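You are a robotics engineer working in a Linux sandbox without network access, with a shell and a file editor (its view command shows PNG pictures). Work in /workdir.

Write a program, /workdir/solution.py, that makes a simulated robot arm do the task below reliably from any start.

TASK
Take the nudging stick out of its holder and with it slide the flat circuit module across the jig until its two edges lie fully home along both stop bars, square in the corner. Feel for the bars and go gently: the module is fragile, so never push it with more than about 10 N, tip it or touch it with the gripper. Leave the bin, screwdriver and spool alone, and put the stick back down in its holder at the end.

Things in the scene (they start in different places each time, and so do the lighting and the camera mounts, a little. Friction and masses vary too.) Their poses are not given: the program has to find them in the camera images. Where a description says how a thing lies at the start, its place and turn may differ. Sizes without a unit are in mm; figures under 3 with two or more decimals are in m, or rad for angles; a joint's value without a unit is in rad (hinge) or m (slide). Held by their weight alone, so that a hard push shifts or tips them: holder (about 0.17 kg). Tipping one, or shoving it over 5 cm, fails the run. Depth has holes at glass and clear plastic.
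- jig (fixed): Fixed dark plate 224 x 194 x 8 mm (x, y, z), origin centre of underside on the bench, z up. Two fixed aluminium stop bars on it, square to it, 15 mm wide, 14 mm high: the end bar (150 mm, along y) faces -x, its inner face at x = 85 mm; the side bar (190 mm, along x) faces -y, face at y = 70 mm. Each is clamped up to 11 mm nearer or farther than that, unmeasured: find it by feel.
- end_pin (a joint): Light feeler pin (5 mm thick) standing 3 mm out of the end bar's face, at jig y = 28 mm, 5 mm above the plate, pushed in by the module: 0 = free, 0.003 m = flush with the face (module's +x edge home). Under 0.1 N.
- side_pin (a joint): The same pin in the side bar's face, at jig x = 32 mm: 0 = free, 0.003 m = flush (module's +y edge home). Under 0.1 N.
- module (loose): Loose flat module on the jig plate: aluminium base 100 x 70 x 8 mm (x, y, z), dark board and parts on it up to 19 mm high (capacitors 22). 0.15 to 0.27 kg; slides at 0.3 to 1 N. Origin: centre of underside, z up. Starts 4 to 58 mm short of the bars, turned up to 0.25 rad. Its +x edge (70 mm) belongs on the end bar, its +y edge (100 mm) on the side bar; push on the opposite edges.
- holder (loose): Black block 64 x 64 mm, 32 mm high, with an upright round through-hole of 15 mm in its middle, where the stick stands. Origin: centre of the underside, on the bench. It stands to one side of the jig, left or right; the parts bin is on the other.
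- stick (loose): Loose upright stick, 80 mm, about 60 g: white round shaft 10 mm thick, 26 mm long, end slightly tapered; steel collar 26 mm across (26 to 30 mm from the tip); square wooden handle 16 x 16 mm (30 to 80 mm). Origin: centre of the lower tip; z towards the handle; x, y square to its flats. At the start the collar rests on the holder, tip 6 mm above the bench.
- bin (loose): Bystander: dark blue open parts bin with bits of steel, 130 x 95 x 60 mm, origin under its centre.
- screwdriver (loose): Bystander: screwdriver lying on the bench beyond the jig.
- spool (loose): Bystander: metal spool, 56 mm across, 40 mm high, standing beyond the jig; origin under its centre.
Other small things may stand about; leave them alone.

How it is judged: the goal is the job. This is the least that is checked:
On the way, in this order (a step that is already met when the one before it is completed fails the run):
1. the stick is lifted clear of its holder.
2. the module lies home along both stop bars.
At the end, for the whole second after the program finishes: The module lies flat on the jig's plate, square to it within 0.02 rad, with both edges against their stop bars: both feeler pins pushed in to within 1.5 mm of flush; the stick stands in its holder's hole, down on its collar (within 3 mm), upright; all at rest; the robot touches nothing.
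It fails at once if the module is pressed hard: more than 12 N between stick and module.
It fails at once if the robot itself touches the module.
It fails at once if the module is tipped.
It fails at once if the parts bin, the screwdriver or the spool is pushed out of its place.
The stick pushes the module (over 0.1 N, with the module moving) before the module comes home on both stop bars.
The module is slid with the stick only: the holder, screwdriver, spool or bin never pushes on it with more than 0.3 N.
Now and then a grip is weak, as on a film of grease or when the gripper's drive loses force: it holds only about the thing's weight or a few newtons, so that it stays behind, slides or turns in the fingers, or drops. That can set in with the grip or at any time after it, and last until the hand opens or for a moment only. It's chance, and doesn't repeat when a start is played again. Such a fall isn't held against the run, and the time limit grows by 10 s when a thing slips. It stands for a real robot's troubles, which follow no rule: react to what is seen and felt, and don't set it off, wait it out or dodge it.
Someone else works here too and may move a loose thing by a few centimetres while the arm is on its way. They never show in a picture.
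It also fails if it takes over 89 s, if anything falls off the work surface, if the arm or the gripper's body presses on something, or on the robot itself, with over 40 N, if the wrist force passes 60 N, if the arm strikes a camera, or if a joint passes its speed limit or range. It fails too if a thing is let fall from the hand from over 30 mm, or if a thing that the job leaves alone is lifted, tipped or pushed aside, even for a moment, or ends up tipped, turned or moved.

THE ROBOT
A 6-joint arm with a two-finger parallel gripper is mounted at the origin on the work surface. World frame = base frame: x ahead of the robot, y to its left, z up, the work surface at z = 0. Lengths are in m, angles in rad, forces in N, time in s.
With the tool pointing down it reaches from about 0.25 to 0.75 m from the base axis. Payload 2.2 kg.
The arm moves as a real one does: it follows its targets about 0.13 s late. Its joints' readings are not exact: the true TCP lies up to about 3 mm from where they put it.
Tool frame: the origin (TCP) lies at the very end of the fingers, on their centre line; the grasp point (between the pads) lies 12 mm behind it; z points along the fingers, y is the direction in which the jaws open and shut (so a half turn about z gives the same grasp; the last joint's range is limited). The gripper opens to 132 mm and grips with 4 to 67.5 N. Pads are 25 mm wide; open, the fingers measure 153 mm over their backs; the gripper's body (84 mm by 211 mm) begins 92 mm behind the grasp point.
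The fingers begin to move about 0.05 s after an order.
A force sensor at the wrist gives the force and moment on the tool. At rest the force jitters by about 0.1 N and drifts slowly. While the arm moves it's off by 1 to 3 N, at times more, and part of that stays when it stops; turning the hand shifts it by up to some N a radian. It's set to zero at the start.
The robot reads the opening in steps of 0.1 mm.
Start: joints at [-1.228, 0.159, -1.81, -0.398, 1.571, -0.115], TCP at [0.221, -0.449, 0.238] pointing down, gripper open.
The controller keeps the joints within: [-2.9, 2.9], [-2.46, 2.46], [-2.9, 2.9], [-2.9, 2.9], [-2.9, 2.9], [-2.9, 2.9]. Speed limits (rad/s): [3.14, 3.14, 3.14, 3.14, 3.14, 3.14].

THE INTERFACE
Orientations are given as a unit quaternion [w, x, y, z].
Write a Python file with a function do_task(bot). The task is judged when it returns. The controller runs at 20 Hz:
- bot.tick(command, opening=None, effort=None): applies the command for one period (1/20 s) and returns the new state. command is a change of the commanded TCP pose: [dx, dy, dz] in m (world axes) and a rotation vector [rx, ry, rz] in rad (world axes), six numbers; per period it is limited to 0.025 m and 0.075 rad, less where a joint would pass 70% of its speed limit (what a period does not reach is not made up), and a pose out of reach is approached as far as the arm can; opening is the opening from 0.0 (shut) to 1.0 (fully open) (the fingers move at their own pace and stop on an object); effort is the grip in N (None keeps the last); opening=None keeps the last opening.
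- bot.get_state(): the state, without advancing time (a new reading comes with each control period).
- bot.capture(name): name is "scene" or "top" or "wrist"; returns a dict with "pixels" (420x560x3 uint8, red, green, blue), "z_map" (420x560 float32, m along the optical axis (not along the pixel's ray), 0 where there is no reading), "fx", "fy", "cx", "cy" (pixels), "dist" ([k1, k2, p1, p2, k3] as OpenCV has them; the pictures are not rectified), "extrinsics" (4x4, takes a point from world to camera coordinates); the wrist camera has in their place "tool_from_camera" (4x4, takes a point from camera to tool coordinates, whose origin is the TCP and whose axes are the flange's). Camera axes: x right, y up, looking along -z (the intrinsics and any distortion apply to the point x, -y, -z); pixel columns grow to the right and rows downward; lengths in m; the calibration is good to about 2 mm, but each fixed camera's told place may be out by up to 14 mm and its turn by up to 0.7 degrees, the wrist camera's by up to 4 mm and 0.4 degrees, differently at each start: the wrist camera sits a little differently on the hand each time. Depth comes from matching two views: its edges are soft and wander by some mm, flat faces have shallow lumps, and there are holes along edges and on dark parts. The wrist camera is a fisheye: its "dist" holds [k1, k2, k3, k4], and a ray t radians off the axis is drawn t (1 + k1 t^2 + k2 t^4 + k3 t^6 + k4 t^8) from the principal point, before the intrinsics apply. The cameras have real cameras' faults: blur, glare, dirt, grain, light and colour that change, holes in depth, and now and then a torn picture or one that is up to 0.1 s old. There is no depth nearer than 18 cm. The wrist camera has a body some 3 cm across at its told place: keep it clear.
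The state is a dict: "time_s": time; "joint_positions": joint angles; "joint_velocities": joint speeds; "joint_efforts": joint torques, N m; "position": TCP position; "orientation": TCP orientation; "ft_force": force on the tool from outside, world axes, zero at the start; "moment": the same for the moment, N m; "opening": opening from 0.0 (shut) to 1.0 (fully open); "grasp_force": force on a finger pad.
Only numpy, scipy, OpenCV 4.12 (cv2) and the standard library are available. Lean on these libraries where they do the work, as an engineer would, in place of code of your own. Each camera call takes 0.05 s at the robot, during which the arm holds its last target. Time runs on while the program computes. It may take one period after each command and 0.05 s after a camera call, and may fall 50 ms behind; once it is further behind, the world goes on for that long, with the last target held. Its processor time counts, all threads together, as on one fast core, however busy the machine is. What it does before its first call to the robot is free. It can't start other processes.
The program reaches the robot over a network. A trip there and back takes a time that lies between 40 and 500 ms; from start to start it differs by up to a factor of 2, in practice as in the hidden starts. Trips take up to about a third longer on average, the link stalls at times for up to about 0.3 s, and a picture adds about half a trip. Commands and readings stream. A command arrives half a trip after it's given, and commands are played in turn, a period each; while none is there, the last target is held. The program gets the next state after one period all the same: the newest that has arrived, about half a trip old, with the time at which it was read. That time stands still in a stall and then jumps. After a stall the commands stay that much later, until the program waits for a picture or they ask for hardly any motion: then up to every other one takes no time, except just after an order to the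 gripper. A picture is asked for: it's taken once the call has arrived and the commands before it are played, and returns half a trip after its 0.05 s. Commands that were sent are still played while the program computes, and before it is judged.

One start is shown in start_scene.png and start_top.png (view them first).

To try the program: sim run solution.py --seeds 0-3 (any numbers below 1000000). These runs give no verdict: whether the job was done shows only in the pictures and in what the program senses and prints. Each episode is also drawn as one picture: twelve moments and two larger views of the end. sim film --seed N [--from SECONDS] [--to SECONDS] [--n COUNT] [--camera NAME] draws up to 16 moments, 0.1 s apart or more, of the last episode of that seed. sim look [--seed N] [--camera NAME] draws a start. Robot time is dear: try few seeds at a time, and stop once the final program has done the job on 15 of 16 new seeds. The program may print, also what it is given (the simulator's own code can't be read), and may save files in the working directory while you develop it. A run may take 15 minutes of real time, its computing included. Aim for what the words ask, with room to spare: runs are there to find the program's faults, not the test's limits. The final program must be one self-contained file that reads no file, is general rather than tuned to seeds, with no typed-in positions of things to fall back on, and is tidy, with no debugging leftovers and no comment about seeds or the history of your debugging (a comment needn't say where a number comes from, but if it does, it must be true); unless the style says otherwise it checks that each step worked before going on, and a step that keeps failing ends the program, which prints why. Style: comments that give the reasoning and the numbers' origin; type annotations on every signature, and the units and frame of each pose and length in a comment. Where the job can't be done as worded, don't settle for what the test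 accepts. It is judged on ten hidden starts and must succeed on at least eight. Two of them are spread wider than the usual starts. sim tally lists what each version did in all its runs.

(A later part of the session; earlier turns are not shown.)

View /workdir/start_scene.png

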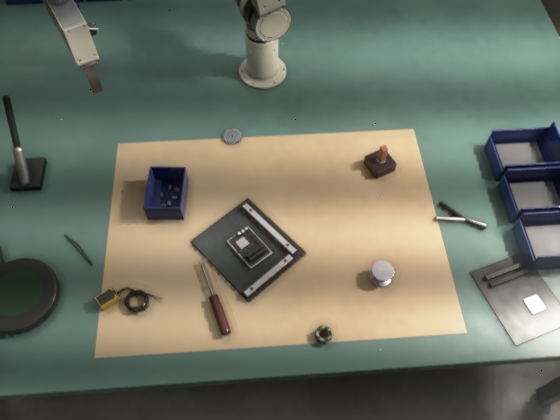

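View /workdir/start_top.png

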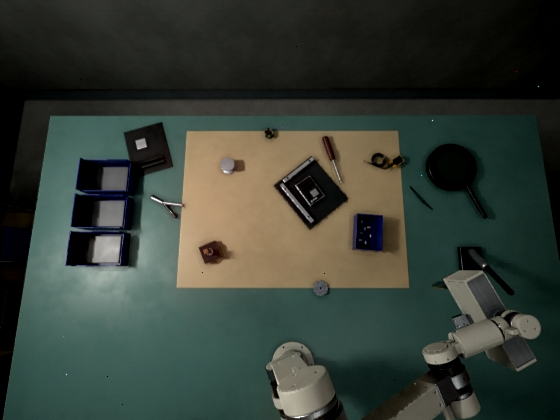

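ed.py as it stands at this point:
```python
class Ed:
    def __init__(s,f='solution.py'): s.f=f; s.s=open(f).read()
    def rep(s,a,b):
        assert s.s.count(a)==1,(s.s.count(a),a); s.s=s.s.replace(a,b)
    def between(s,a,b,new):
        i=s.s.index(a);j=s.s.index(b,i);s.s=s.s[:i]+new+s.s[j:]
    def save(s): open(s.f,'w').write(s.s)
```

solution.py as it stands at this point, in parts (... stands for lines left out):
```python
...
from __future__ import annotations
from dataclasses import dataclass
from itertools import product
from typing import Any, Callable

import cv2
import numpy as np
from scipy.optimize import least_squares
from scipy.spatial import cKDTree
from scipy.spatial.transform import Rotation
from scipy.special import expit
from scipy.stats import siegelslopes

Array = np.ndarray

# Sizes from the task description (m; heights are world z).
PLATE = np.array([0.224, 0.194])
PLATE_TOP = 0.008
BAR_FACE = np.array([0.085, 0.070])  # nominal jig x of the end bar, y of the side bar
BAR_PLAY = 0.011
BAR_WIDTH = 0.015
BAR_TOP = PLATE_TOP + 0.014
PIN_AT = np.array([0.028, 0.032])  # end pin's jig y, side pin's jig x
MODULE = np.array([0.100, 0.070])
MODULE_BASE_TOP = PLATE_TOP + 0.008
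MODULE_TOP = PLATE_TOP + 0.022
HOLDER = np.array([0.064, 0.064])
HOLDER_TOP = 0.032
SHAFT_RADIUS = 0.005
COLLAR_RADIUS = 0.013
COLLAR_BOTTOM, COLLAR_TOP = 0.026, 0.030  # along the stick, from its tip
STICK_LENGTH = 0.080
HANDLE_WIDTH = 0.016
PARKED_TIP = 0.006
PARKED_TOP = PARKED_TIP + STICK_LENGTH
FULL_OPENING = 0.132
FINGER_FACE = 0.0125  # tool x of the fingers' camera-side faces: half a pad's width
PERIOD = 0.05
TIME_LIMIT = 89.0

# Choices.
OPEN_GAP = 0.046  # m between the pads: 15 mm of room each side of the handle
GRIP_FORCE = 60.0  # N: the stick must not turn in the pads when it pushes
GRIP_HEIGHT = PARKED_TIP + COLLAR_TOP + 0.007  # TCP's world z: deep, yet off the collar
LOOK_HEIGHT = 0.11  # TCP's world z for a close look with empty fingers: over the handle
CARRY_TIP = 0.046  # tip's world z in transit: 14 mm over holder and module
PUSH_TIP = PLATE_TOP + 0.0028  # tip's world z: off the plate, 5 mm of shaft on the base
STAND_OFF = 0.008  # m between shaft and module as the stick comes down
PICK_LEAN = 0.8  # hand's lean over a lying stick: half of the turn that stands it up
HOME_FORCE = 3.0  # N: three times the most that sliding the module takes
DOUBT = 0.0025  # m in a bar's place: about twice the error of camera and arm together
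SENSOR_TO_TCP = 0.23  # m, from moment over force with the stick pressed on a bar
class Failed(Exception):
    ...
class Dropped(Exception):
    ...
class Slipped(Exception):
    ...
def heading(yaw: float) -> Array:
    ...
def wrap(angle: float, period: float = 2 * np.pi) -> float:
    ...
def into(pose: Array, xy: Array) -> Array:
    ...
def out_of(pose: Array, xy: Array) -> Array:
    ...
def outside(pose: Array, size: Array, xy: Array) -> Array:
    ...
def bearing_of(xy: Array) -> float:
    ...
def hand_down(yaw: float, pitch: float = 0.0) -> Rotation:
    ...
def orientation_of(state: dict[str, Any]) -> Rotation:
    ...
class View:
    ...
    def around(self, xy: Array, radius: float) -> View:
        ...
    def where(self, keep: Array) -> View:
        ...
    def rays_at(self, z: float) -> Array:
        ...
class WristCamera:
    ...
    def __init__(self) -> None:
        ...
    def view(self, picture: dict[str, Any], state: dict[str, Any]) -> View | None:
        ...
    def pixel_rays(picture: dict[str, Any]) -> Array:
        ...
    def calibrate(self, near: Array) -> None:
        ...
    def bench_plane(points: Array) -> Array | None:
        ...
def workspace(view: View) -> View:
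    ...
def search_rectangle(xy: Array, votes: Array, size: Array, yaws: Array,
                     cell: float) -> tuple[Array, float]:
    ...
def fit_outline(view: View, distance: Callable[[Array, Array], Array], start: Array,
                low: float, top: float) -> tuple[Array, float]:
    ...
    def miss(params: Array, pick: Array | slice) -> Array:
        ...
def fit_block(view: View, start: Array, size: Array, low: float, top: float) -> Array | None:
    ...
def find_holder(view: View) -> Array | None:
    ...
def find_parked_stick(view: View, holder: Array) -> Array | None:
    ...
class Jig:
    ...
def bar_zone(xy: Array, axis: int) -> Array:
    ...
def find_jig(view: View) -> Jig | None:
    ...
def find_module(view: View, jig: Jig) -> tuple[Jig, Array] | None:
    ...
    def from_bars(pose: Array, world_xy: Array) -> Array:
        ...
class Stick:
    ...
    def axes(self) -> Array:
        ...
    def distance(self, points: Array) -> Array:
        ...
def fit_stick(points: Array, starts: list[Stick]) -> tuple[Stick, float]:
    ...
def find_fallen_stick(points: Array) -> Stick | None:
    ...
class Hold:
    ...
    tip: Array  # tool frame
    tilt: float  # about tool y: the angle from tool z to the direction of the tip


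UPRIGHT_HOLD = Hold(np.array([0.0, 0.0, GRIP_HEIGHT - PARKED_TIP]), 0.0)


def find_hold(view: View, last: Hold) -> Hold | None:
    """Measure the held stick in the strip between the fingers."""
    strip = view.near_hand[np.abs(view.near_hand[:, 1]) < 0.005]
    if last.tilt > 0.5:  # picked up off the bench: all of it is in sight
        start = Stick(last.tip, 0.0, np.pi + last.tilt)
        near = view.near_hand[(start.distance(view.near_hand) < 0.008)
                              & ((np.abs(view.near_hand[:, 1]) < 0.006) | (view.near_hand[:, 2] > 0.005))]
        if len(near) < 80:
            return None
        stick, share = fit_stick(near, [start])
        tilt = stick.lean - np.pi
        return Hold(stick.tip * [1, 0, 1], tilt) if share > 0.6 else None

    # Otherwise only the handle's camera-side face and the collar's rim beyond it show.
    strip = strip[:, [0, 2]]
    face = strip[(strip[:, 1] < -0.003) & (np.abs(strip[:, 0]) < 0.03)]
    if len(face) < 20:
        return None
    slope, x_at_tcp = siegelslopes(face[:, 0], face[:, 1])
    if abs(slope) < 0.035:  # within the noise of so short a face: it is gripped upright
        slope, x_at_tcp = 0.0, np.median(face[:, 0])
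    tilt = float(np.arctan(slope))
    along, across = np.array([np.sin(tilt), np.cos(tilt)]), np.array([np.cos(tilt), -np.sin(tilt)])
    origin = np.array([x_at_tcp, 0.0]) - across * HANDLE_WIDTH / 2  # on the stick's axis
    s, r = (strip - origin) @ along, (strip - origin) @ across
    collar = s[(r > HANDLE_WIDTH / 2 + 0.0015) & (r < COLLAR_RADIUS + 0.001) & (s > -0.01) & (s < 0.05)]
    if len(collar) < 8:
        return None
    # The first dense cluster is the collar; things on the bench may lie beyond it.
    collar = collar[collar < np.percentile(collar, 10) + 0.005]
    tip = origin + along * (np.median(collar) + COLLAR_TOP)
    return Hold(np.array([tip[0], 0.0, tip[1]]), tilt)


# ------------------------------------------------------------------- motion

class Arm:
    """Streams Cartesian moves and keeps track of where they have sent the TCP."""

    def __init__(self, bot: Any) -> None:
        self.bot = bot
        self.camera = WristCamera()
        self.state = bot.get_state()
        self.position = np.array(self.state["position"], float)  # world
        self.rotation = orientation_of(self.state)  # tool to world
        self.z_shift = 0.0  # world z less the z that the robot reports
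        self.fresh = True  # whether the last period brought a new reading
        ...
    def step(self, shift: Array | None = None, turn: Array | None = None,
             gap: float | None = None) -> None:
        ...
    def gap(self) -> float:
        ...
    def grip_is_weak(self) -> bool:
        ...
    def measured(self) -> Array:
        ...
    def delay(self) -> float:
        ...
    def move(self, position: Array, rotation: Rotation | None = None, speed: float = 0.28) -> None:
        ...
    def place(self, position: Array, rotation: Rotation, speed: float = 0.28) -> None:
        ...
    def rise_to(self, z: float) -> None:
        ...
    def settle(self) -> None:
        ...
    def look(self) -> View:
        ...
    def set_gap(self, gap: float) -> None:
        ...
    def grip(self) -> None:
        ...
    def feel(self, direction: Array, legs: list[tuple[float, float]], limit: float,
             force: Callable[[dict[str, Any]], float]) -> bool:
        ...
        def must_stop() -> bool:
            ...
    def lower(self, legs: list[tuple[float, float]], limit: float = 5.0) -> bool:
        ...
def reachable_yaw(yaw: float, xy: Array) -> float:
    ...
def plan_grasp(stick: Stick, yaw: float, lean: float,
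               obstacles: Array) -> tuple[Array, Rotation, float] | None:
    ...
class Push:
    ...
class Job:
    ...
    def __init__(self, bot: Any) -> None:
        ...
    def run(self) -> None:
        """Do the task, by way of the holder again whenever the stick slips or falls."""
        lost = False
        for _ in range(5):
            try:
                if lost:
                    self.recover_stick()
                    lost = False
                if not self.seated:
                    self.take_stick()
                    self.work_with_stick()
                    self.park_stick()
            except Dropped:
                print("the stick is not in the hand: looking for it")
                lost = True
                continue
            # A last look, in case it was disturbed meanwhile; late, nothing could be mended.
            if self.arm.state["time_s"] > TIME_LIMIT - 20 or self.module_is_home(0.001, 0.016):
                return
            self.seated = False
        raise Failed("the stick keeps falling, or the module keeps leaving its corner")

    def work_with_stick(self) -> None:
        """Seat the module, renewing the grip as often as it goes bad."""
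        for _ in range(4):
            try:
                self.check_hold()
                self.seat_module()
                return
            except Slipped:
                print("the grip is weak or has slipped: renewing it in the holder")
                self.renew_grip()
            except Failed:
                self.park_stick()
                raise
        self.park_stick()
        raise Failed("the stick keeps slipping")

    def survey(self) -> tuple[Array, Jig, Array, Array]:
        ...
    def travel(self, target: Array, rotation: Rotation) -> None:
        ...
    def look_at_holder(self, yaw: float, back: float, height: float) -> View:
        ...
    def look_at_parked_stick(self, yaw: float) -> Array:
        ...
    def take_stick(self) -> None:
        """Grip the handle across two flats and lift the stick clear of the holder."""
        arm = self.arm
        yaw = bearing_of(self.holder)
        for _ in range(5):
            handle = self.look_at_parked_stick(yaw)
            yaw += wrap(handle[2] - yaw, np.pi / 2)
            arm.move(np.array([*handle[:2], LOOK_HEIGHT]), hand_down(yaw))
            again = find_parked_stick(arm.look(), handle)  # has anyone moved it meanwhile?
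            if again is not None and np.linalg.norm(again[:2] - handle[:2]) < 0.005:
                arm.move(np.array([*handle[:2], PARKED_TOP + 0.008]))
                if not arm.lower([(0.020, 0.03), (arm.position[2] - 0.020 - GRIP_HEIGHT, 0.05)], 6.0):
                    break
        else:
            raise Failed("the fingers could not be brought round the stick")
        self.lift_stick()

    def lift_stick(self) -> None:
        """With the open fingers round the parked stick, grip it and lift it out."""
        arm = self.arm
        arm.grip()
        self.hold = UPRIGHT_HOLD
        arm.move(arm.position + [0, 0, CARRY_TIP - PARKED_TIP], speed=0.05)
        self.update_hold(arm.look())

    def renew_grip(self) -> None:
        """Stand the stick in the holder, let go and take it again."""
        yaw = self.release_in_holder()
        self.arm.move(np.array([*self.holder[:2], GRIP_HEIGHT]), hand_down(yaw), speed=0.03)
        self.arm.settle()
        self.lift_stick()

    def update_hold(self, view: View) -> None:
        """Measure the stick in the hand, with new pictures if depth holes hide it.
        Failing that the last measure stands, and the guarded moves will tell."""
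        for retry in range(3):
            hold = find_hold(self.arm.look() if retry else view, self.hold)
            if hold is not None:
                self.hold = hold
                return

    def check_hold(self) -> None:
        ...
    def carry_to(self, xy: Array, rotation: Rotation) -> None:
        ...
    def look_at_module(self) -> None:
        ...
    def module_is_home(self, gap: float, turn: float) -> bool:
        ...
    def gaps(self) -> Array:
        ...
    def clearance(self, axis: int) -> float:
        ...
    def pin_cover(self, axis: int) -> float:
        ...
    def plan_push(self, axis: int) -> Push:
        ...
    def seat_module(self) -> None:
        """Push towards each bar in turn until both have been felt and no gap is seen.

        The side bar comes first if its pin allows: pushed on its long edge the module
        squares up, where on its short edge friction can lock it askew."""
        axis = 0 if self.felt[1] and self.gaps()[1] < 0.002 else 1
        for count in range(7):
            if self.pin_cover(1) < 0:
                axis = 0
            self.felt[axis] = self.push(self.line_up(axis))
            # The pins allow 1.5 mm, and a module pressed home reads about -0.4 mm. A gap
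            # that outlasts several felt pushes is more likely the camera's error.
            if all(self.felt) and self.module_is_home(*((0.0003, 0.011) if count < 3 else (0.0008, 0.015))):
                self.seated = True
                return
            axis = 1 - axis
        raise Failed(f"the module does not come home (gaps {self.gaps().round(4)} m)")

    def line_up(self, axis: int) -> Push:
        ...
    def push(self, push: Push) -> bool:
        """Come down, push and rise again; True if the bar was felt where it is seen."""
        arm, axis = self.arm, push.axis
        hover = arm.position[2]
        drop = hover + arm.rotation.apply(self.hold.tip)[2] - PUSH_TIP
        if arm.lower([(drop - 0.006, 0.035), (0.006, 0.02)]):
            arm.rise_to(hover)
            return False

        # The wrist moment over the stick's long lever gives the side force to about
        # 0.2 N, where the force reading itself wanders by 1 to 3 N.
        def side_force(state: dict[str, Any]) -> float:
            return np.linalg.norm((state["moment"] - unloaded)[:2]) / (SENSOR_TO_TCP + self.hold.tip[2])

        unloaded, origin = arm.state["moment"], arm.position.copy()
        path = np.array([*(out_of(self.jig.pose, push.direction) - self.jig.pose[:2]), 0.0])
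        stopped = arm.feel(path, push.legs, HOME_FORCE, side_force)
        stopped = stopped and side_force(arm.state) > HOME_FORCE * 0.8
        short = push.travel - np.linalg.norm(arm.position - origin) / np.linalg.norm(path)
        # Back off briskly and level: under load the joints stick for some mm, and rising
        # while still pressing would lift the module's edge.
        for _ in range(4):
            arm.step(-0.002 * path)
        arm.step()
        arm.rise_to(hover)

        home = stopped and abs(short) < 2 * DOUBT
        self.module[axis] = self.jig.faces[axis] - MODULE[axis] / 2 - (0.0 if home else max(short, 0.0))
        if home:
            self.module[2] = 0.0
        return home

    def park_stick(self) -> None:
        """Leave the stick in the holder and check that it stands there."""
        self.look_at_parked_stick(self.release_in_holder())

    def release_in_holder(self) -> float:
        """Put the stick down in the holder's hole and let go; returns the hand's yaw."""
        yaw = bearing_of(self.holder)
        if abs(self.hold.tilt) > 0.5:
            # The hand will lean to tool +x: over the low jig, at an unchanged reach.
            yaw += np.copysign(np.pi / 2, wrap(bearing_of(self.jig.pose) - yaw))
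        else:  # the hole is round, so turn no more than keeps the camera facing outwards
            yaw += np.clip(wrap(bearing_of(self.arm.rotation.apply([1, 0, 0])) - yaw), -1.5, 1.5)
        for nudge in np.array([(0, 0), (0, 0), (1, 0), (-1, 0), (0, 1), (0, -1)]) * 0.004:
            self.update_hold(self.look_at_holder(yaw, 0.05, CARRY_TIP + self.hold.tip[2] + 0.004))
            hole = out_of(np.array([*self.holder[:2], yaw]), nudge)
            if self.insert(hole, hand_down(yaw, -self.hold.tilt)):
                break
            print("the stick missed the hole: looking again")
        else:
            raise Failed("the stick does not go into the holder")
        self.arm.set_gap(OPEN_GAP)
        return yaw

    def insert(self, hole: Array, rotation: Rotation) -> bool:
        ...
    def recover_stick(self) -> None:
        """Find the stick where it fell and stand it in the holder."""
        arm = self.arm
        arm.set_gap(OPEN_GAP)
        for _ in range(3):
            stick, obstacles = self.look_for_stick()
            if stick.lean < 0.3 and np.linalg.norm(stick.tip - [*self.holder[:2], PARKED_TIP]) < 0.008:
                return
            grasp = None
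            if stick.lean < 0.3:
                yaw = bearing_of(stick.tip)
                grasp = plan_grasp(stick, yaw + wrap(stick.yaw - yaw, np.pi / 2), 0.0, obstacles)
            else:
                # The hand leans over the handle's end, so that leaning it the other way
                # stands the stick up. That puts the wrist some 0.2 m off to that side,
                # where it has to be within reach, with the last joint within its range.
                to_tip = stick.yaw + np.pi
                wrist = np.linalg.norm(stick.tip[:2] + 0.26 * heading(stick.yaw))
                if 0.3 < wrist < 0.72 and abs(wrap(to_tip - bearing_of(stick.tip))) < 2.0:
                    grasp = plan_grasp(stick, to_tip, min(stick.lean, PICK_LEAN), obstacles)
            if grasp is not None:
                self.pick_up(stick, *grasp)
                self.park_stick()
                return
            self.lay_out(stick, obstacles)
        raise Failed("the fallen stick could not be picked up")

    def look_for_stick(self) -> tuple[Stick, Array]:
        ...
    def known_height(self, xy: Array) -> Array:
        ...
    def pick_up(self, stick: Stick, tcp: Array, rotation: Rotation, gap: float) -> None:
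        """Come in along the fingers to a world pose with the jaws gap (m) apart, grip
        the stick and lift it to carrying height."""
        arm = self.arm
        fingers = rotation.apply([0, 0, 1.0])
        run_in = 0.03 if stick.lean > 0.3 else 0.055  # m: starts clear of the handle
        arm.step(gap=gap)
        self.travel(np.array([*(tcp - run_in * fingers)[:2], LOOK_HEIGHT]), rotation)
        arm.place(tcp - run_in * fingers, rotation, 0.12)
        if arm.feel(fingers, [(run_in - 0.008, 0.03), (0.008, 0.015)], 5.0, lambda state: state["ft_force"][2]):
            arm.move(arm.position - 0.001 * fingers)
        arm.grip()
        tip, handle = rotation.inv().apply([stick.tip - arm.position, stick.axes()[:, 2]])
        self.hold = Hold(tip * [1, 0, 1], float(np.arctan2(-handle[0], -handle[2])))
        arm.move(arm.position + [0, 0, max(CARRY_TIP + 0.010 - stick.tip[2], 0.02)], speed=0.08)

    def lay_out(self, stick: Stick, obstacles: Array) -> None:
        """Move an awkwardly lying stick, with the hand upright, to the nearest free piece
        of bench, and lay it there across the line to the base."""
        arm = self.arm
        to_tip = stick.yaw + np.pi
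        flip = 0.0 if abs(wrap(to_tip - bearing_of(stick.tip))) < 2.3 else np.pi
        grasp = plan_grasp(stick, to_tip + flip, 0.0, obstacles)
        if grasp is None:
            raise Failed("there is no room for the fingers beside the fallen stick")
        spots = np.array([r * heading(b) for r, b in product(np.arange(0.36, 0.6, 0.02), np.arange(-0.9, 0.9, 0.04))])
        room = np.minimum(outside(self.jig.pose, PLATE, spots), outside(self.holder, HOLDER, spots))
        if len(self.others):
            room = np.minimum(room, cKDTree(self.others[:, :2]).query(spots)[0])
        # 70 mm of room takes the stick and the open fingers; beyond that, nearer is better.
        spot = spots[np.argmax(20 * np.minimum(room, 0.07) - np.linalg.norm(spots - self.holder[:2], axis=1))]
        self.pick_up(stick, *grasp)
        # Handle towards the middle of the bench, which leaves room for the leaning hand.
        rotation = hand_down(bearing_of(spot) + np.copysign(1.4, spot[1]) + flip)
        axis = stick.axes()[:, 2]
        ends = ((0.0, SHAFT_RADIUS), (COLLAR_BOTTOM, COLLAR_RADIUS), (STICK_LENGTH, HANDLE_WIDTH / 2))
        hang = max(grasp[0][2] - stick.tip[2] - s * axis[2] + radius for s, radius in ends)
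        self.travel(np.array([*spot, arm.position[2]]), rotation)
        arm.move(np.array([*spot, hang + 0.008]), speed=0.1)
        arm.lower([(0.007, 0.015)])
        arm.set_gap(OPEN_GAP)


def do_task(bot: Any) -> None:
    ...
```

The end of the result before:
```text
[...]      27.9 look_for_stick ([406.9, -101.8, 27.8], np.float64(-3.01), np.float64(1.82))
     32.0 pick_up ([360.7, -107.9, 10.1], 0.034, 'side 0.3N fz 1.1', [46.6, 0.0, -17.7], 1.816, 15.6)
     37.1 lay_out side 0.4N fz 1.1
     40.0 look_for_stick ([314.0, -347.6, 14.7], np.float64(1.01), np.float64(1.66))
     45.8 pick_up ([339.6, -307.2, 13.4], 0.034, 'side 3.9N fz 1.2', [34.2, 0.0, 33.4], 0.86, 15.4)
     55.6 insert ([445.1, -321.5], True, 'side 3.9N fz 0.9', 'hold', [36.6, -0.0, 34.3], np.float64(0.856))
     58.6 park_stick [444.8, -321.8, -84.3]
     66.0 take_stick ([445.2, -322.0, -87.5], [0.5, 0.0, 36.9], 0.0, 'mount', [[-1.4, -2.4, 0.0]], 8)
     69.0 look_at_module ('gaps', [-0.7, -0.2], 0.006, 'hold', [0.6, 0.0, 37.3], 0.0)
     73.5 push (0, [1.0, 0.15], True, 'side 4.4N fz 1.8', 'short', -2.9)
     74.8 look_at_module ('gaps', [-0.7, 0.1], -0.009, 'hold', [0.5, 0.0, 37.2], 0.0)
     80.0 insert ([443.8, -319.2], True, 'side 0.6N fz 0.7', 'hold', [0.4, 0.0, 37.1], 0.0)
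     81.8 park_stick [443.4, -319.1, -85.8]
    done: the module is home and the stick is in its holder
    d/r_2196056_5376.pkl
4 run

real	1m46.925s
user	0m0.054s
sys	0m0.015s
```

```bash
cd /workdir; python3 - <<'E'
from ed import Ed
e=Ed()
e.rep('''        arm.move(arm.position + [0, 0, CARRY_TIP - PARKED_TIP], speed=0.05)
        self.update_hold(arm.look())
''','''        # Higher than the handle is long: if it stays behind, the jaws shut and say so.
        arm.move(arm.position + [0, 0, STICK_LENGTH - COLLAR_TOP], speed=0.055)
        for _ in range(4):
            measured = self.update_hold(arm.look())
            if measured and arm.position[2] - self.hold.tip[2] > CARRY_TIP - 0.004:
                return
            arm.move(arm.position + [0, 0, 0.02], speed=0.05)  # it slid, and may be in the hole yet
        raise Failed("the stick is not seen to be clear of the holder")
''')
e.rep('''    def update_hold(self, view: View) -> None:
        """Measure the stick in the hand, with new pictures if depth holes hide it.
        Failing that the last measure stands, and the guarded moves will tell."""''','''    def update_hold(self, view: View) -> bool:
        """Measure the stick in the hand, with new pictures if depth holes hide it.
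        Failing that (False) the last measure stands, and the guarded moves will tell."""''')
e.rep('''                self.hold = hold
                return
''','''                self.hold = hold
                return True
        return False
''')
e.rep('''    face = strip[(strip[:, 1] < -0.003) & (np.abs(strip[:, 0]) < 0.03)]
    if len(face) < 20:
        return None
''','''    for lowest in (-0.003, 0.025):  # the face between the fingers; below them, if slid far
        face = strip[(strip[:, 1] < lowest) & (np.abs(strip[:, 0]) < 0.03)]
        if len(face) >= 60:
            break
    else:
        return None
''')
e.rep("(s > -0.01) & (s < 0.05)]","(s > lowest - 0.002) & (s < 0.055)]")
e.rep('''                    self.park_stick()
            except Dropped''','''                    self.release_in_holder()
                self.look_at_parked_stick(self.easy_yaw())
            except Dropped''')
e.rep('''                self.park_stick()
                raise
        self.park_stick()
        raise''','''                self.park_stick()
                raise
        self.park_stick()
        raise''')
e.rep('''                self.pick_up(stick, *grasp)
                self.park_stick()
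''','''                self.pick_up(stick, *grasp)
                self.release_in_holder()
''')
e.between('    def park_stick','        for nudge','''    def easy_yaw(self) -> float:
        """The yaw nearest the present one that, at the holder, keeps the camera outwards."""
        bearing = bearing_of(self.holder)
        return bearing + np.clip(wrap(bearing_of(self.arm.rotation.apply([1, 0, 0])) - bearing), -1.5, 1.5)

    def park_stick(self) -> None:
        """Leave the stick in the holder and check that it stands there."""
        self.look_at_parked_stick(self.release_in_holder())

    def release_in_holder(self) -> float:
        """Put the stick down in the holder's hole and let go; returns the hand's yaw."""
        yaw = self.easy_yaw()
        if abs(self.hold.tilt) > 0.5:
            # The hand will lean to tool +x: over the low jig, at an unchanged reach.
            bearing = bearing_of(self.holder)
            yaw = bearing + np.copysign(1.5, wrap(bearing_of(self.jig.pose) - bearing))
''')
e.rep('''        yaw = bearing_of(self.holder)
        for _ in range(5):
            handle''','''        yaw = self.easy_yaw()
        for _ in range(5):
            handle''')
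e.rep("(0.0003, 0.011) if count < 3 else (0.0008, 0.015)","(0.0006, 0.011) if count < 3 else (0.001, 0.015)")
e.rep("a module pressed home reads about -0.4 mm. A gap","a module that is home reads -0.8 to 0.3 mm. A gap")
e.rep("module_is_home(0.001, 0.016)","module_is_home(0.0012, 0.017)")
e.save()
import pickle,numpy as np
log,_=pickle.load(open('d/r_2195881_5375.pkl','rb'))
for t,c,s in log:
    if abs(s['joint_velocities']).max()>1.9:print(t,s['time_s'],s['joint_positions'].round(2),s['joint_velocities'].round(2),s['position'].round(3))
    if 48<s['time_s']<49.9:print(t,s['time_s'],(s['position']*1e3).round(1),s['moment'].round(2),s['ft_force'].round(1))
E
cat > inj_misc.py <<'E'

# faults: stick stays behind once; later slides; things are believed 35 mm from where they are; first insertion misses
import random as _rnd
_R=_rnd.SystemRandom();_S={'stay':0,'slide':0,'miss':0}
def _off():
    return 0.035*np.array([*heading(_R.uniform(0,6.28)),0])
_sv=Job.survey
def _survey(self):
    h,j,m,o=_sv(self);return h+_off(),j,m+_off()*.8,o
Job.survey=_survey
_rel=Job.release_in_holder
def _release(self):
    self.holder=self.holder+_off();return _rel(self)
Job.release_in_holder=_release
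_ins=Job.insert
def _insert(self,hole,rot):
    _S['miss']+=1
    return _ins(self,hole+(_off()[:2]*.4 if _S['miss']==1 else 0),rot)
Job.insert=_insert
def _inject(s,c,o,e):
    if s.t<3:return c,o,e
    a=_job.arm
    if _S['stay']==0 and a.holding: _S['stay']=1;print('INJECT stay');return c,17.5/132,e
    if _S['stay']==1 and a.position[2]>0.0925: _S['stay']=2;_S['n']=0
    if _S['stay']==2:
        _S['n']+=1
        if _S['n']==3:_S['stay']=3;return c,0.,e
        return c,o,e
    if _S['stay']==3 and not a.holding:_S['stay']=4
    if _S['stay']==4 and a.holding and _S['slide']==0:
        _S['slide']=1;_S['z']=_R.uniform(.066,.09);print('INJECT slide',_S['z']);return c,17/132,e
    if _S['slide']==1 and a.position[2]>_S['z']:_S['slide']=2;return c,0.,e
    return c,o,e
E
python3 mkdev.py inj_misc.py; time sim run dev.py --seeds 26-29 | grep -v -e drawn -e WEAK
```

```text
park_stick 27.4 [-0.55  0.78 -2.45 -2.09  2.05 -0.79] [-0.64 -1.04 -0.    2.02  0.02 -1.32] [ 0.507 -0.1    0.077]
park_stick 27.45 [-0.58  0.73 -2.45 -1.98  2.05 -0.86] [-0.63 -1.05  0.01  2.12  0.   -1.34] [ 0.498 -0.113  0.076]
park_stick 27.5 [-0.61  0.68 -2.44 -1.88  2.05 -0.92] [-0.61 -1.01  0.16  2.17 -0.16 -1.34] [ 0.488 -0.125  0.076]
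park_stick 27.55 [-0.64  0.63 -2.43 -1.77  2.04 -0.99] [-0.59 -0.95  0.31  2.18 -0.25 -1.35] [ 0.479 -0.139  0.076]
park_stick 27.6 [-0.67  0.58 -2.41 -1.66  2.02 -1.06] [-0.57 -0.87  0.42  2.16 -0.35 -1.35] [ 0.471 -0.153  0.076]
park_stick 27.65 [-0.7   0.54 -2.39 -1.55  2.   -1.12] [-0.55 -0.77  0.51  2.08 -0.44 -1.32] [ 0.462 -0.169  0.076]
park_stick 27.7 [-0.72  0.51 -2.36 -1.45  1.98 -1.19] [-0.53 -0.64  0.56  1.93 -0.51 -1.27] [ 0.452 -0.185  0.077]
push 48.0167 [616.9 -11.8  47.8] [ 0.01 -0.01 -0.  ] [-0.1 -0.1 -1.1]
push 48.0667 [616.8 -11.8  47.2] [ 0.01  0.01 -0.  ] [ 0.   0.2 -1. ]
push 48.1167 [616.7 -11.9  47. ] [ 0.02 -0.01  0.01] [ 0.  -0.  -0.9]
push 48.1667 [616.8 -11.9  47. ] [ 0.02 -0.   -0.02] [ 0.1 -0.  -0.8]
push 48.2167 [616.8 -11.9  47. ] [ 0.01 -0.01 -0.  ] [ 0.  -0.  -0.8]
push 48.2667 [616.9 -11.9  47.1] [ 0.02 -0.01  0.  ] [ 0.1 -0.  -0.8]
push 48.3167 [616.9 -11.9  47.1] [-0.04 -0.   -0.  ] [-0.2 -0.6 -1. ]
push 48.3667 [616.9 -11.3  47.1] [-0.01 -0.01  0.01] [-0.4 -0.4 -0.7]
push 48.4167 [616.9 -10.3  47.1] [-0. -0.  0.] [ 0.2  0.  -0.4]
push 48.4667 [616.9  -9.2  47.1] [ 0.01 -0.01  0.01] [ 0.1  0.3 -0.6]
push 48.5167 [617.   -8.1  47.1] [ 0.02  0.   -0.01] [ 0.5  0.1 -0.7]
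push 48.5667 [617.   -7.3  47.1] [ 0.03  0.   -0.  ] [ 0.2  0.6 -0.7]
push 48.6167 [617.   -6.7  47.1] [ 0.01 -0.02  0.01] [ 0.5  0.1 -0.6]
push 48.6667 [616.8  -6.2  46.9] [ 0.02 -0.   -0.  ] [-0.2  0.2 -1.1]
push 48.7167 [616.6  -5.9  46.7] [ 0.02 -0.01 -0.  ] [-0.2 -0.  -0.8]
push 48.7667 [616.5  -5.7  46.7] [ 0.02 -0.01 -0.  ] [ 0.   0.1 -1.1]
push 48.8167 [616.5  -5.5  46.7] [ 0.02 -0.   -0.  ] [-0.1 -0.1 -0.9]
push 48.8667 [616.5  -5.4  46.7] [ 0.02 -0.    0.01] [ 0.1  0.2 -1.2]
push 48.9167 [616.5  -5.2  46.7] [ 0.01 -0.    0.  ] [-0.2 -0.  -1.1]
push 48.9667 [616.5  -5.1  46.7] [ 0.   -0.02 -0.  ] [-0.   0.1 -0.8]
push 49.0167 [616.5  -4.9  46.7] [ 0.   -0.01  0.02] [-0.2 -0.3 -1.1]
push 49.0667 [616.5  -4.8  46.7] [-0.1 -0.  -0. ] [ 0.1 -0.3 -0.8]
push 49.1167 [616.5  -4.7  46.7] [-0.17 -0.01  0.01] [ 0.  -0.9 -0.7]
push 49.1667 [616.5  -4.7  46.7] [-0.24  0.    0.  ] [-0.2 -1.  -0.9]
push 49.2167 [616.5  -4.6  46.7] [-0.35  0.    0.01] [-0.2 -1.5 -0.8]
push 49.2333 [616.5  -4.6  46.7] [-0.38 -0.   -0.01] [-0.1 -1.7 -0.8]
push 49.2333 [616.5  -4.6  46.7] [-0.38 -0.   -0.01] [-0.1 -1.7 -0.8]
push 49.2333 [616.5  -4.6  46.7] [-0.38 -0.   -0.01] [-0.1 -1.7 -0.8]
push 49.2333 [616.5  -4.6  46.7] [-0.38 -0.   -0.01] [-0.1 -1.7 -0.8]
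push 49.2333 [616.5  -4.6  46.7] [-0.38 -0.   -0.01] [-0.1 -1.7 -0.8]
push 49.5167 [616.5  -4.4  46.7] [-0.79  0.01 -0.  ] [ 0.1 -3.1 -0.9]
push 49.5667 [616.5  -4.4  46.7] [-0.85 -0.    0.01] [ 0.  -3.2 -0.8]
push 49.6167 [616.5  -4.3  46.7] [-0.93 -0.01 -0.  ] [ 0.  -3.8 -1. ]
push 49.6667 [616.5  -4.3  46.7] [-1.05 -0.01  0.01] [-0.2 -4.2 -0.8]
push 49.7167 [616.5  -4.3  46.7] [-1.07 -0.01 -0.01] [ 0.1 -4.  -0.9]
push 49.7667 [616.5  -4.3  46.7] [-1.06 -0.   -0.01] [-0.1 -4.4 -0.9]
push 49.8167 [616.5  -4.3  46.7] [-1.07 -0.03 -0.  ] [ 0.1 -4.1 -1.1]
push 49.8667 [616.5  -4.4  46.7] [-0.69 -0.04 -0.  ] [ 0.1 -2.2 -0.9]
seed 26: stopped at 22.06 s: the force at the wrist passed 60 N (22.06 s, 0.47 s of it while the program computed)
  peaks (forces smoothed over 0.04 s; joint_speed as a share of its limit): {'wrist_N': 61.52, 'joint_speed': 0.41}
  printed:
      2.2 survey ([386.6, 201.1, 401.3], [608.2, -68.6, 332.9], [90.1, 63.1], [9.7, -1.2, -125.2], 4884, 'delay', 0.25)
    INJECT stay
    the stick is not in the hand: looking for it
     12.0 look_for_stick ([387.4, 199.4, 5.3], np.float64(0.59), np.float64(-0.02))
    INJECT slide 0.07887871978465819
     19.8 take_stick ([385.6, 200.9, 396.8], [13.3, 0.0, 27.8], 0.472, 'mount', [[-3.0, -0.9, 0.0]], 7)
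    the grip is weak or has slipped: renewing it in the holder
    d/r_2197020_11964.pkl
seed 27: ran (27.01 s, 0.44 s of it while the program computed)
  peaks (forces smoothed over 0.04 s; joint_speed as a share of its limit): {'wrist_N': 1.64, 'joint_speed': 0.38}
  printed:
      2.2 survey ([332.6, 396.9, -65.7], [584.2, -60.4, 5997.7], [92.0, 78.8], [5.8, 5.5, -70.4], 4732, 'delay', 0.24)
    INJECT stay
    the stick is not in the hand: looking for it
     12.6 look_for_stick ([339.4, 393.5, 5.8], np.float64(0.11), np.float64(-0.06))
    INJECT slide 0.0774197008502312
    gave up: the stick is not seen to be clear of the holder
    d/r_2197086_11966.pkl
seed 28: ran (25.85 s, 0.38 s of it while the program computed)
  peaks (forces smoothed over 0.04 s; joint_speed as a share of its limit): {'wrist_N': 1.72, 'joint_speed': 0.36}
  printed:
      2.2 survey ([422.4, -364.0, 1086.4], [599.8, 142.2, 5525.6], [74.5, 75.0], [6.8, -11.9, -73.2], 4777, 'delay', 0.25)
    INJECT stay
    the stick is not in the hand: looking for it
     12.1 look_for_stick ([421.3, -367.9, 6.2], np.float64(1.33), np.float64(0.09))
    INJECT slide 0.07364695848450657
    gave up: the stick is not seen to be clear of the holder
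    d/r_2197084_11970.pkl
seed 29: ran (26.81 s, 0.41 s of it while the program computed)
  peaks (forces smoothed over 0.04 s; joint_speed as a share of its limit): {'wrist_N': 1.53, 'joint_speed': 0.38}
  printed:
      2.2 survey ([503.4, -352.9, 465.8], [610.4, 12.8, 5911.8], [76.2, 63.6], [10.9, 4.7, -158.6], 4603, 'delay', 0.24)
    INJECT stay
    the stick is not in the hand: looking for it
     13.0 look_for_stick ([500.4, -352.5, 5.5], np.float64(0.31), np.float64(0.03))
    INJECT slide 0.07605658426782905
    gave up: the stick is not seen to be clear of the holder
    d/r_2197099_11973.pkl
4 run

real	0m52.332s
user	0m0.060s
sys	0m0.009s
```

```bash
cd /workdir; cat > t3.py <<'E'
import pickle,sys,numpy as np,cv2
from solution import *
r=[]
for f in sys.argv[1:]:
    log,caps=pickle.load(open(f,'rb'));cam=WristCamera();k=0
    for t,c,s in caps:
        v=cam.view(c,s)
        if s['opening']*132<22 and s['opening']*132>10:
            print(f,t,round(s['time_s'],1),s['position'].round(3),round(s['opening']*132,1),find_hold(v,UPRIGHT_HOLD));k+=1
            if k in(1,2):
                Q=v.near_hand*1e3;im=np.full((450,300,3),255,'u1')
                for g in range(-40,90,10):
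                    cv2.line(im,(150+g*4,0),(150+g*4,450),(200,200,200) if g else (0,0,255));cv2.line(im,(0,150+g*4),(450,150+g*4),(200,200,200) if g else (0,0,255))
                for q in Q[abs(Q[:,1])<5]:cv2.circle(im,(int(150+q[0]*4),int(150+q[2]*4)),1,(0,0,0),-1)
                r.append(np.vstack([cv2.resize(c['pixels'][200:300,245:345,::-1],(300,300)),im]))
cv2.imwrite('m.png',np.hstack(r[:6]))
E
python3 t3.py d/r_2197020_11964.pkl d/r_2197086_11966.pkl d/r_2197084_11970.pkl; python3 - <<'E'
import pickle,numpy as np
log,_=pickle.load(open('/workdir/d/r_2197020_11964.pkl','rb'))
for t,c,s in log[-22:]:print(t,s['time_s'],(c[:3]*1e3).round(1),(s['position']*1e3).round(1),s['ft_force'].round(1))
E
```

View /workdir/m.png

```text
d/r_2197020_11964.pkl take_stick 18.2 [0.386 0.2   0.095] 15.1 None
d/r_2197020_11964.pkl take_stick 18.6 [0.386 0.2   0.095] 15.1 None
d/r_2197020_11964.pkl take_stick 19.1 [0.387 0.2   0.095] 15.1 None
d/r_2197020_11964.pkl take_stick 20.0 [0.387 0.2   0.115] 15.1 Hold(tip=array([0.01327482, 0.        , 0.027846  ]), tilt=0.47192662100834604)
d/r_2197020_11964.pkl  21.8 [0.375 0.157 0.096] 16.4 Hold(tip=array([0.00840199, 0.        , 0.02890205]), tilt=0.29278299150075965)
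d/r_2197086_11966.pkl take_stick 19.3 [0.334 0.394 0.092] 15.5 None
d/r_2197086_11966.pkl take_stick 19.7 [0.334 0.394 0.092] 15.5 None
d/r_2197086_11966.pkl take_stick 20.1 [0.334 0.394 0.092] 15.5 None
d/r_2197086_11966.pkl take_stick 21.0 [0.334 0.395 0.113] 15.9 None
d/r_2197086_11966.pkl take_stick 21.4 [0.334 0.395 0.113] 15.9 None
d/r_2197086_11966.pkl take_stick 21.8 [0.334 0.395 0.113] 15.9 None
d/r_2197086_11966.pkl take_stick 22.8 [0.334 0.394 0.132] 15.9 None
d/r_2197086_11966.pkl take_stick 23.2 [0.334 0.394 0.132] 15.9 None
d/r_2197086_11966.pkl take_stick 23.6 [0.334 0.394 0.132] 15.9 None
d/r_2197086_11966.pkl take_stick 24.4 [0.334 0.395 0.153] 15.9 None
d/r_2197086_11966.pkl take_stick 24.8 [0.334 0.395 0.153] 15.9 None
d/r_2197086_11966.pkl take_stick 25.2 [0.334 0.395 0.153] 15.9 None
d/r_2197084_11970.pkl take_stick 18.2 [ 0.424 -0.362  0.091] 15.6 None
d/r_2197084_11970.pkl take_stick 18.6 [ 0.424 -0.362  0.091] 15.6 None
d/r_2197084_11970.pkl take_stick 19.0 [ 0.424 -0.362  0.091] 15.9 None
d/r_2197084_11970.pkl take_stick 19.9 [ 0.424 -0.362  0.112] 15.5 None
d/r_2197084_11970.pkl take_stick 20.3 [ 0.424 -0.362  0.112] 15.5 None
d/r_2197084_11970.pkl take_stick 20.7 [ 0.424 -0.362  0.112] 15.5 None
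d/r_2197084_11970.pkl take_stick 21.6 [ 0.424 -0.362  0.132] 15.5 None
d/r_2197084_11970.pkl take_stick 22.0 [ 0.424 -0.362  0.132] 15.5 None
d/r_2197084_11970.pkl take_stick 22.4 [ 0.424 -0.362  0.132] 15.5 None
d/r_2197084_11970.pkl take_stick 23.3 [ 0.424 -0.362  0.152] 15.5 None
d/r_2197084_11970.pkl take_stick 23.7 [ 0.424 -0.362  0.152] 15.5 None
d/r_2197084_11970.pkl take_stick 24.1 [ 0.424 -0.362  0.152] 15.5 None
 20.7833 [0. 0. 0.] [375.  157.   96.3] [-4.  -2.9 56.9]
 20.8333 [0. 0. 0.] [375.  156.7  96.2] [-3.6 -2.7 56.7]
 20.875 [0. 0. 0.] [375.  156.6  96.2] [-3.8 -2.6 56.7]
 20.9333 [0. 0. 0.] [375.  156.6  96.2] [-3.8 -2.6 56.7]
 20.9833 [0. 0. 0.] [375.  156.6  96.2] [-3.8 -2.4 56.5]
 21.0333 [0. 0. 0.] [374.9 156.6  96.2] [-3.8 -2.5 56.5]
 21.0833 [0. 0. 0.] [374.9 156.6  96.2] [-3.9 -2.5 56.4]
 21.1333 [0. 0. 0.] [374.9 156.6  96.2] [-3.8 -2.6 56.6]
 21.1833 [0. 0. 0.] [375.  156.6  96.2] [-3.8 -2.5 56.4]
 21.2333 [0. 0. 0.] [374.9 156.6  96.2] [-3.6 -2.5 56.6]
 21.2833 [0. 0. 0.] [374.9 156.6  96.2] [-3.8 -2.6 56.5]
 21.3333 [0. 0. 0.] [374.9 156.6  96.2] [-3.8 -2.4 56.4]
 21.3833 [0. 0. 0.] [374.9 156.6  96.2] [-3.7 -2.3 56.6]
 21.4333 [0. 0. 0.] [374.9 156.6  96.2] [-3.8 -2.3 56.6]
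 21.4833 [0. 0. 0.] [374.9 156.6  96.2] [-3.9 -2.4 56.5]
 21.5333 [0. 0. 0.] [374.9 156.6  96.2] [-3.8 -2.5 56.4]
 21.5833 [0. 0. 0.] [374.9 156.6  96.2] [-3.7 -2.6 56.4]
 21.6333 [0. 0. 0.] [374.9 156.6  96.2] [-3.8 -2.4 56.5]
 21.8417 [-1.1  0.7 -0.6] [374.9 156.6  96.2] [-3.6 -2.5 56.6]
 21.8917 [-3.   1.9 -1.5] [374.9 156.6  96.2] [-3.8 -2.4 56.6]
 21.9417 [-4.3  2.7 -2.2] [374.9 156.6  96.2] [-3.6 -2.4 56.7]
 21.9917 [-5.1  3.2 -2.6] [374.8 156.5  96.1] [-1.3 -1.3 54.2]
```

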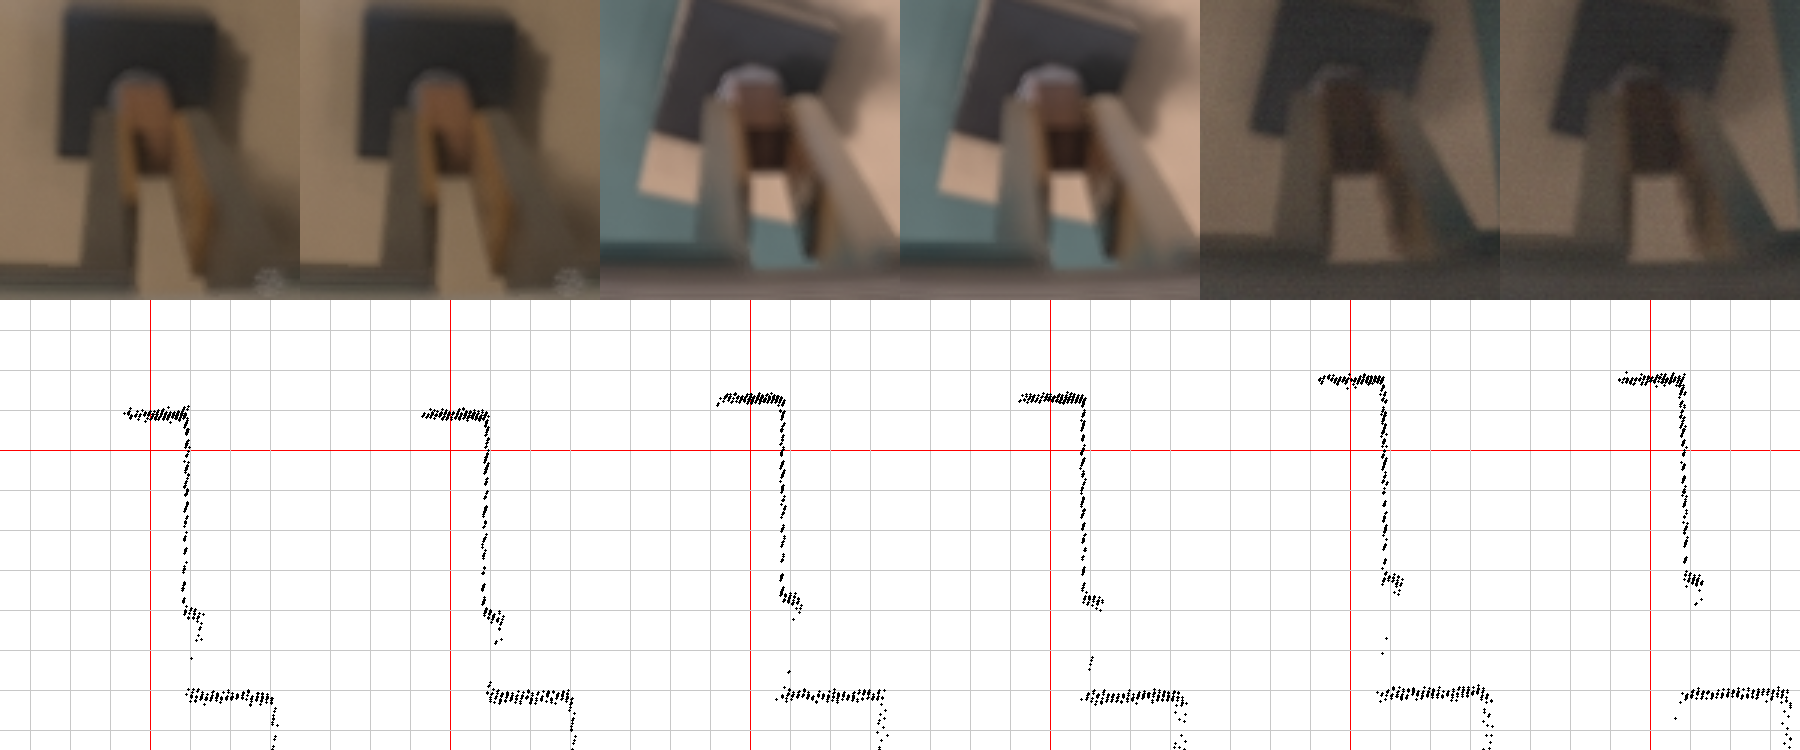

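```bash
cd /workdir; python3 - <<'E'
from ed import Ed
e=Ed()
e.between('def find_hold(','# ------------------------------------------------------------------- motion','''def find_hold(view: View, last: Hold) -> Hold | None:
    """Measure the held stick by what shows of it between and beyond the fingers."""
    points = view.near_hand
    between = np.abs(points[:, 1]) < 0.005
    if last.tilt > 0.5:  # picked up off the bench: all of it is in sight
        start = Stick(last.tip, 0.0, np.pi + last.tilt)
        near = points[(start.distance(points) < 0.008) & (between | (points[:, 2] > 0.005))]
        if len(near) < 80:
            return None
        stick, share = fit_stick(near, [start])
        return Hold(stick.tip * [1, 0, 1], stick.lean - np.pi) if share > 0.6 else None

    # Otherwise the collar hides the shaft. The handle's camera-side face is the line
    # near the fingers' direction with most points on it; the collar juts out from it.
    x, z = points[between][:, [0, 2]].T
    near = (np.abs(x) < 0.03) & (z < 0.045)
    if near.sum() < 30:
        return None
    slopes, crossings = np.arange(-0.3, 0.7, 0.02), np.arange(-0.005, 0.025, 0.0005)
    on_line = np.abs((x[near] - slopes[:, None] * z[near])[:, None] - crossings[:, None]) < 0.0009
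    face = on_line[np.unravel_index(on_line.sum(axis=2).argmax(), on_line.shape[:2])]
    face_x, face_z = x[near][face], z[near][face]
    if len(face_x) < 30 or np.ptp(face_z) < 0.015:
        return None
    slope, x_at_tcp = np.polyfit(face_z, face_x, 1)
    if abs(slope) < 0.035:  # within the noise of so short a face: it is gripped upright
        slope, x_at_tcp = 0.0, np.median(face_x)
    tilt = float(np.arctan(slope))
    along, across = np.array([np.sin(tilt), np.cos(tilt)]), np.array([np.cos(tilt), -np.sin(tilt)])
    origin = np.array([x_at_tcp, 0.0]) - across * HANDLE_WIDTH / 2  # on the stick's axis
    s, r = ((np.c_[x, z] - origin) @ np.c_[along, across]).T
    face_end = np.percentile(s[near][face], 90)
    collar = s[(r > HANDLE_WIDTH / 2 + 0.0015) & (r < COLLAR_RADIUS + 0.001)
               & (s > face_end - 0.005) & (s < face_end + 0.016)]
    if len(collar) < 8:
        return None
    collar = collar[collar < np.percentile(collar, 10) + 0.005]  # its top, not its blurred edge
    tip = origin + along * (np.median(collar) + COLLAR_TOP)
    return Hold(np.array([tip[0], 0.0, tip[1]]), tilt)


''')
e.rep("from scipy.stats import siegelslopes\n","")
e.rep("CARRY_TIP = 0.046  # tip's world z in transit: 14 mm over holder and module","CARRY_TIP = 0.056  # tip's world z in transit: clears holder and module after a 20 mm slip")
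e.rep("[(drop - 0.006, 0.035), (0.006, 0.02)]","[(drop - 0.022, 0.06), (0.016, 0.035), (0.006, 0.02)]")
e.rep("CARRY_TIP + self.hold.tip[2] + 0.004)","CARRY_TIP + self.hold.tip[2])")
e.rep("max(CARRY_TIP + 0.010 - stick.tip[2], 0.02)","max(CARRY_TIP - stick.tip[2], 0.02)")
e.rep("self.hold.tip[2] > CARRY_TIP - 0.004:","self.hold.tip[2] > HOLDER_TOP + 0.010:")
e.save()
E
cat > t4.py <<'E'
import pickle,glob,numpy as np,time
from solution import *
R=[];n=0;none=0
for f in sorted(glob.glob('d/r_*')):
    log,caps=pickle.load(open(f,'rb'));cam=WristCamera()
    for t,c,s in caps:
        g=s['opening']*132
        if g>10 and(g<22 or len(cam.mount_errors)<3):
            v=cam.view(c,s)
            if g>22:continue
            t0=time.process_time();h=find_hold(v,UPRIGHT_HOLD);dt=time.process_time()-t0;n+=1
            if h is None or abs(h.tilt)>0 or abs(h.tip[2]-.0374)>.0015:print(f[4:12],t,round(s['time_s'],1),h and ((h.tip*1e3).round(1),round(h.tilt,3)))
print(n,dt)
E
OMP_NUM_THREADS=1 python3 t4.py
```

```text
2186122_ look_at_module 18.2 (array([ 0.4,  0. , 39.6]), 0.0)
2186122_ look_at_module 24.5 (array([ 0.6,  0. , 39.2]), 0.0)
2186122_ park_stick 26.9 (array([ 0.5,  0. , 40. ]), 0.0)
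2187689_ look_at_module 25.8 (array([-1.7,  0. , 37.5]), -0.042)
2187689_ park_stick 27.4 (array([-1.7,  0. , 37.5]), -0.044)
2192050_ look_at_module 34.2 (array([ 0.7,  0. , 42.1]), 0.0)
2192050_ look_at_module 42.3 (array([ 0.8,  0. , 41.5]), 0.0)
2192050_ look_at_module 48.6 (array([ 0.6,  0. , 41.9]), 0.0)
2192050_ park_stick 50.4 (array([ 0.7,  0. , 41.7]), 0.0)
2192149_ park_stick 29.6 (array([ 0.3,  0. , 42.2]), 0.0)
2193493_ park_stick 22.0 (array([13.5,  0. , 48.5]), 0.288)
2193502_ park_stick 57.4 (array([36.9,  0. , 53.7]), 0.595)
2193673_ park_stick 70.0 (array([35. ,  0. , 51.5]), 0.624)
2193677_ park_stick 21.9 (array([36.5,  0. , 54.7]), 0.476)
2195881_ park_stick 29.6 (array([23.1,  0. , 34.8]), 0.601)
2195905_ park_stick 33.5 (array([ 1.3,  0. , 42.5]), 0.0)
2196011_ park_stick 41.8 (array([38.7,  0. , 48.7]), 0.61)
2196056_ park_stick 50.4 (array([37. ,  0. , 50.8]), 0.607)
2197020_ take_stick 18.2 (array([ 1. ,  0. , 71.7]), 0.0)
2197020_ take_stick 18.6 (array([ 0.8,  0. , 72. ]), 0.0)
2197020_ take_stick 19.1 (array([ 1. ,  0. , 71.7]), 0.0)
2197020_ take_stick 20.0 (array([ 0.9,  0. , 71.4]), 0.0)
2197020_  21.8 None
2197084_ take_stick 18.2 (array([ 0.6,  0. , 62.7]), 0.0)
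2197084_ take_stick 18.6 (array([ 0.5,  0. , 62.7]), 0.0)
2197084_ take_stick 19.0 (array([ 0.5,  0. , 62.8]), 0.0)
2197084_ take_stick 19.9 (array([ 0.5,  0. , 66.5]), 0.0)
2197084_ take_stick 20.3 (array([ 0.6,  0. , 66.3]), 0.0)
2197084_ take_stick 20.7 (array([ 0.3,  0. , 66.4]), 0.0)
2197084_ take_stick 21.6 (array([ 0.6,  0. , 66.6]), 0.0)
2197084_ take_stick 22.0 (array([ 0.5,  0. , 65.8]), 0.0)
2197084_ take_stick 22.4 (array([ 0.6,  0. , 66.8]), 0.0)
2197084_ take_stick 23.3 (array([ 0.5,  0. , 66. ]), 0.0)
2197084_ take_stick 23.7 (array([ 0.5,  0. , 66.7]), 0.0)
2197084_ take_stick 24.1 (array([ 0.4,  0. , 66.4]), 0.0)
2197086_ take_stick 19.3 (array([ 0.1,  0. , 67.7]), 0.0)
2197086_ take_stick 19.7 (array([ 0.3,  0. , 67.6]), 0.0)
2197086_ take_stick 20.1 (array([ 0.3,  0. , 67.5]), 0.0)
2197086_ take_stick 21.0 (array([ 0.4,  0. , 67.2]), 0.0)
2197086_ take_stick 21.4 (array([ 0.2,  0. , 67.4]), 0.0)
2197086_ take_stick 21.8 (array([ 0.2,  0. , 67.4]), 0.0)
2197086_ take_stick 22.8 (array([ 0.4,  0. , 67.3]), 0.0)
2197086_ take_stick 23.2 (array([ 0.2,  0. , 67.2]), 0.0)
2197086_ take_stick 23.6 (array([ 0.2,  0. , 67.4]), 0.0)
2197086_ take_stick 24.4 (array([ 0.4,  0. , 67.2]), 0.0)
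2197086_ take_stick 24.8 (array([ 0.4,  0. , 67.2]), 0.0)
2197086_ take_stick 25.2 (array([ 0.2,  0. , 67.4]), 0.0)
2197099_ take_stick 19.2 (array([ 0.3,  0. , 67.5]), 0.0)
2197099_ take_stick 19.6 (array([ 0.4,  0. , 67.2]), 0.0)
2197099_ take_stick 20.0 (array([ 0.4,  0. , 67.3]), 0.0)
2197099_ take_stick 20.9 (array([ 0.5,  0. , 68.1]), 0.0)
2197099_ take_stick 21.3 (array([ 0.6,  0. , 67.9]), 0.0)
2197099_ take_stick 21.7 (array([ 0.3,  0. , 67.4]), 0.0)
2197099_ take_stick 22.6 (array([ 0.5,  0. , 67.4]), 0.0)
2197099_ take_stick 23.0 (array([ 0.4,  0. , 67.3]), 0.0)
2197099_ take_stick 23.4 (array([ 0.5,  0. , 67.6]), 0.0)
2197099_ take_stick 24.3 (array([ 0.4,  0. , 67.5]), 0.0)
2197099_ take_stick 24.6 (array([ 0.3,  0. , 67.1]), 0.0)
2197099_ take_stick 25.0 (array([ 0.6,  0. , 67.9]), 0.0)
231 0.007098388000001066
```

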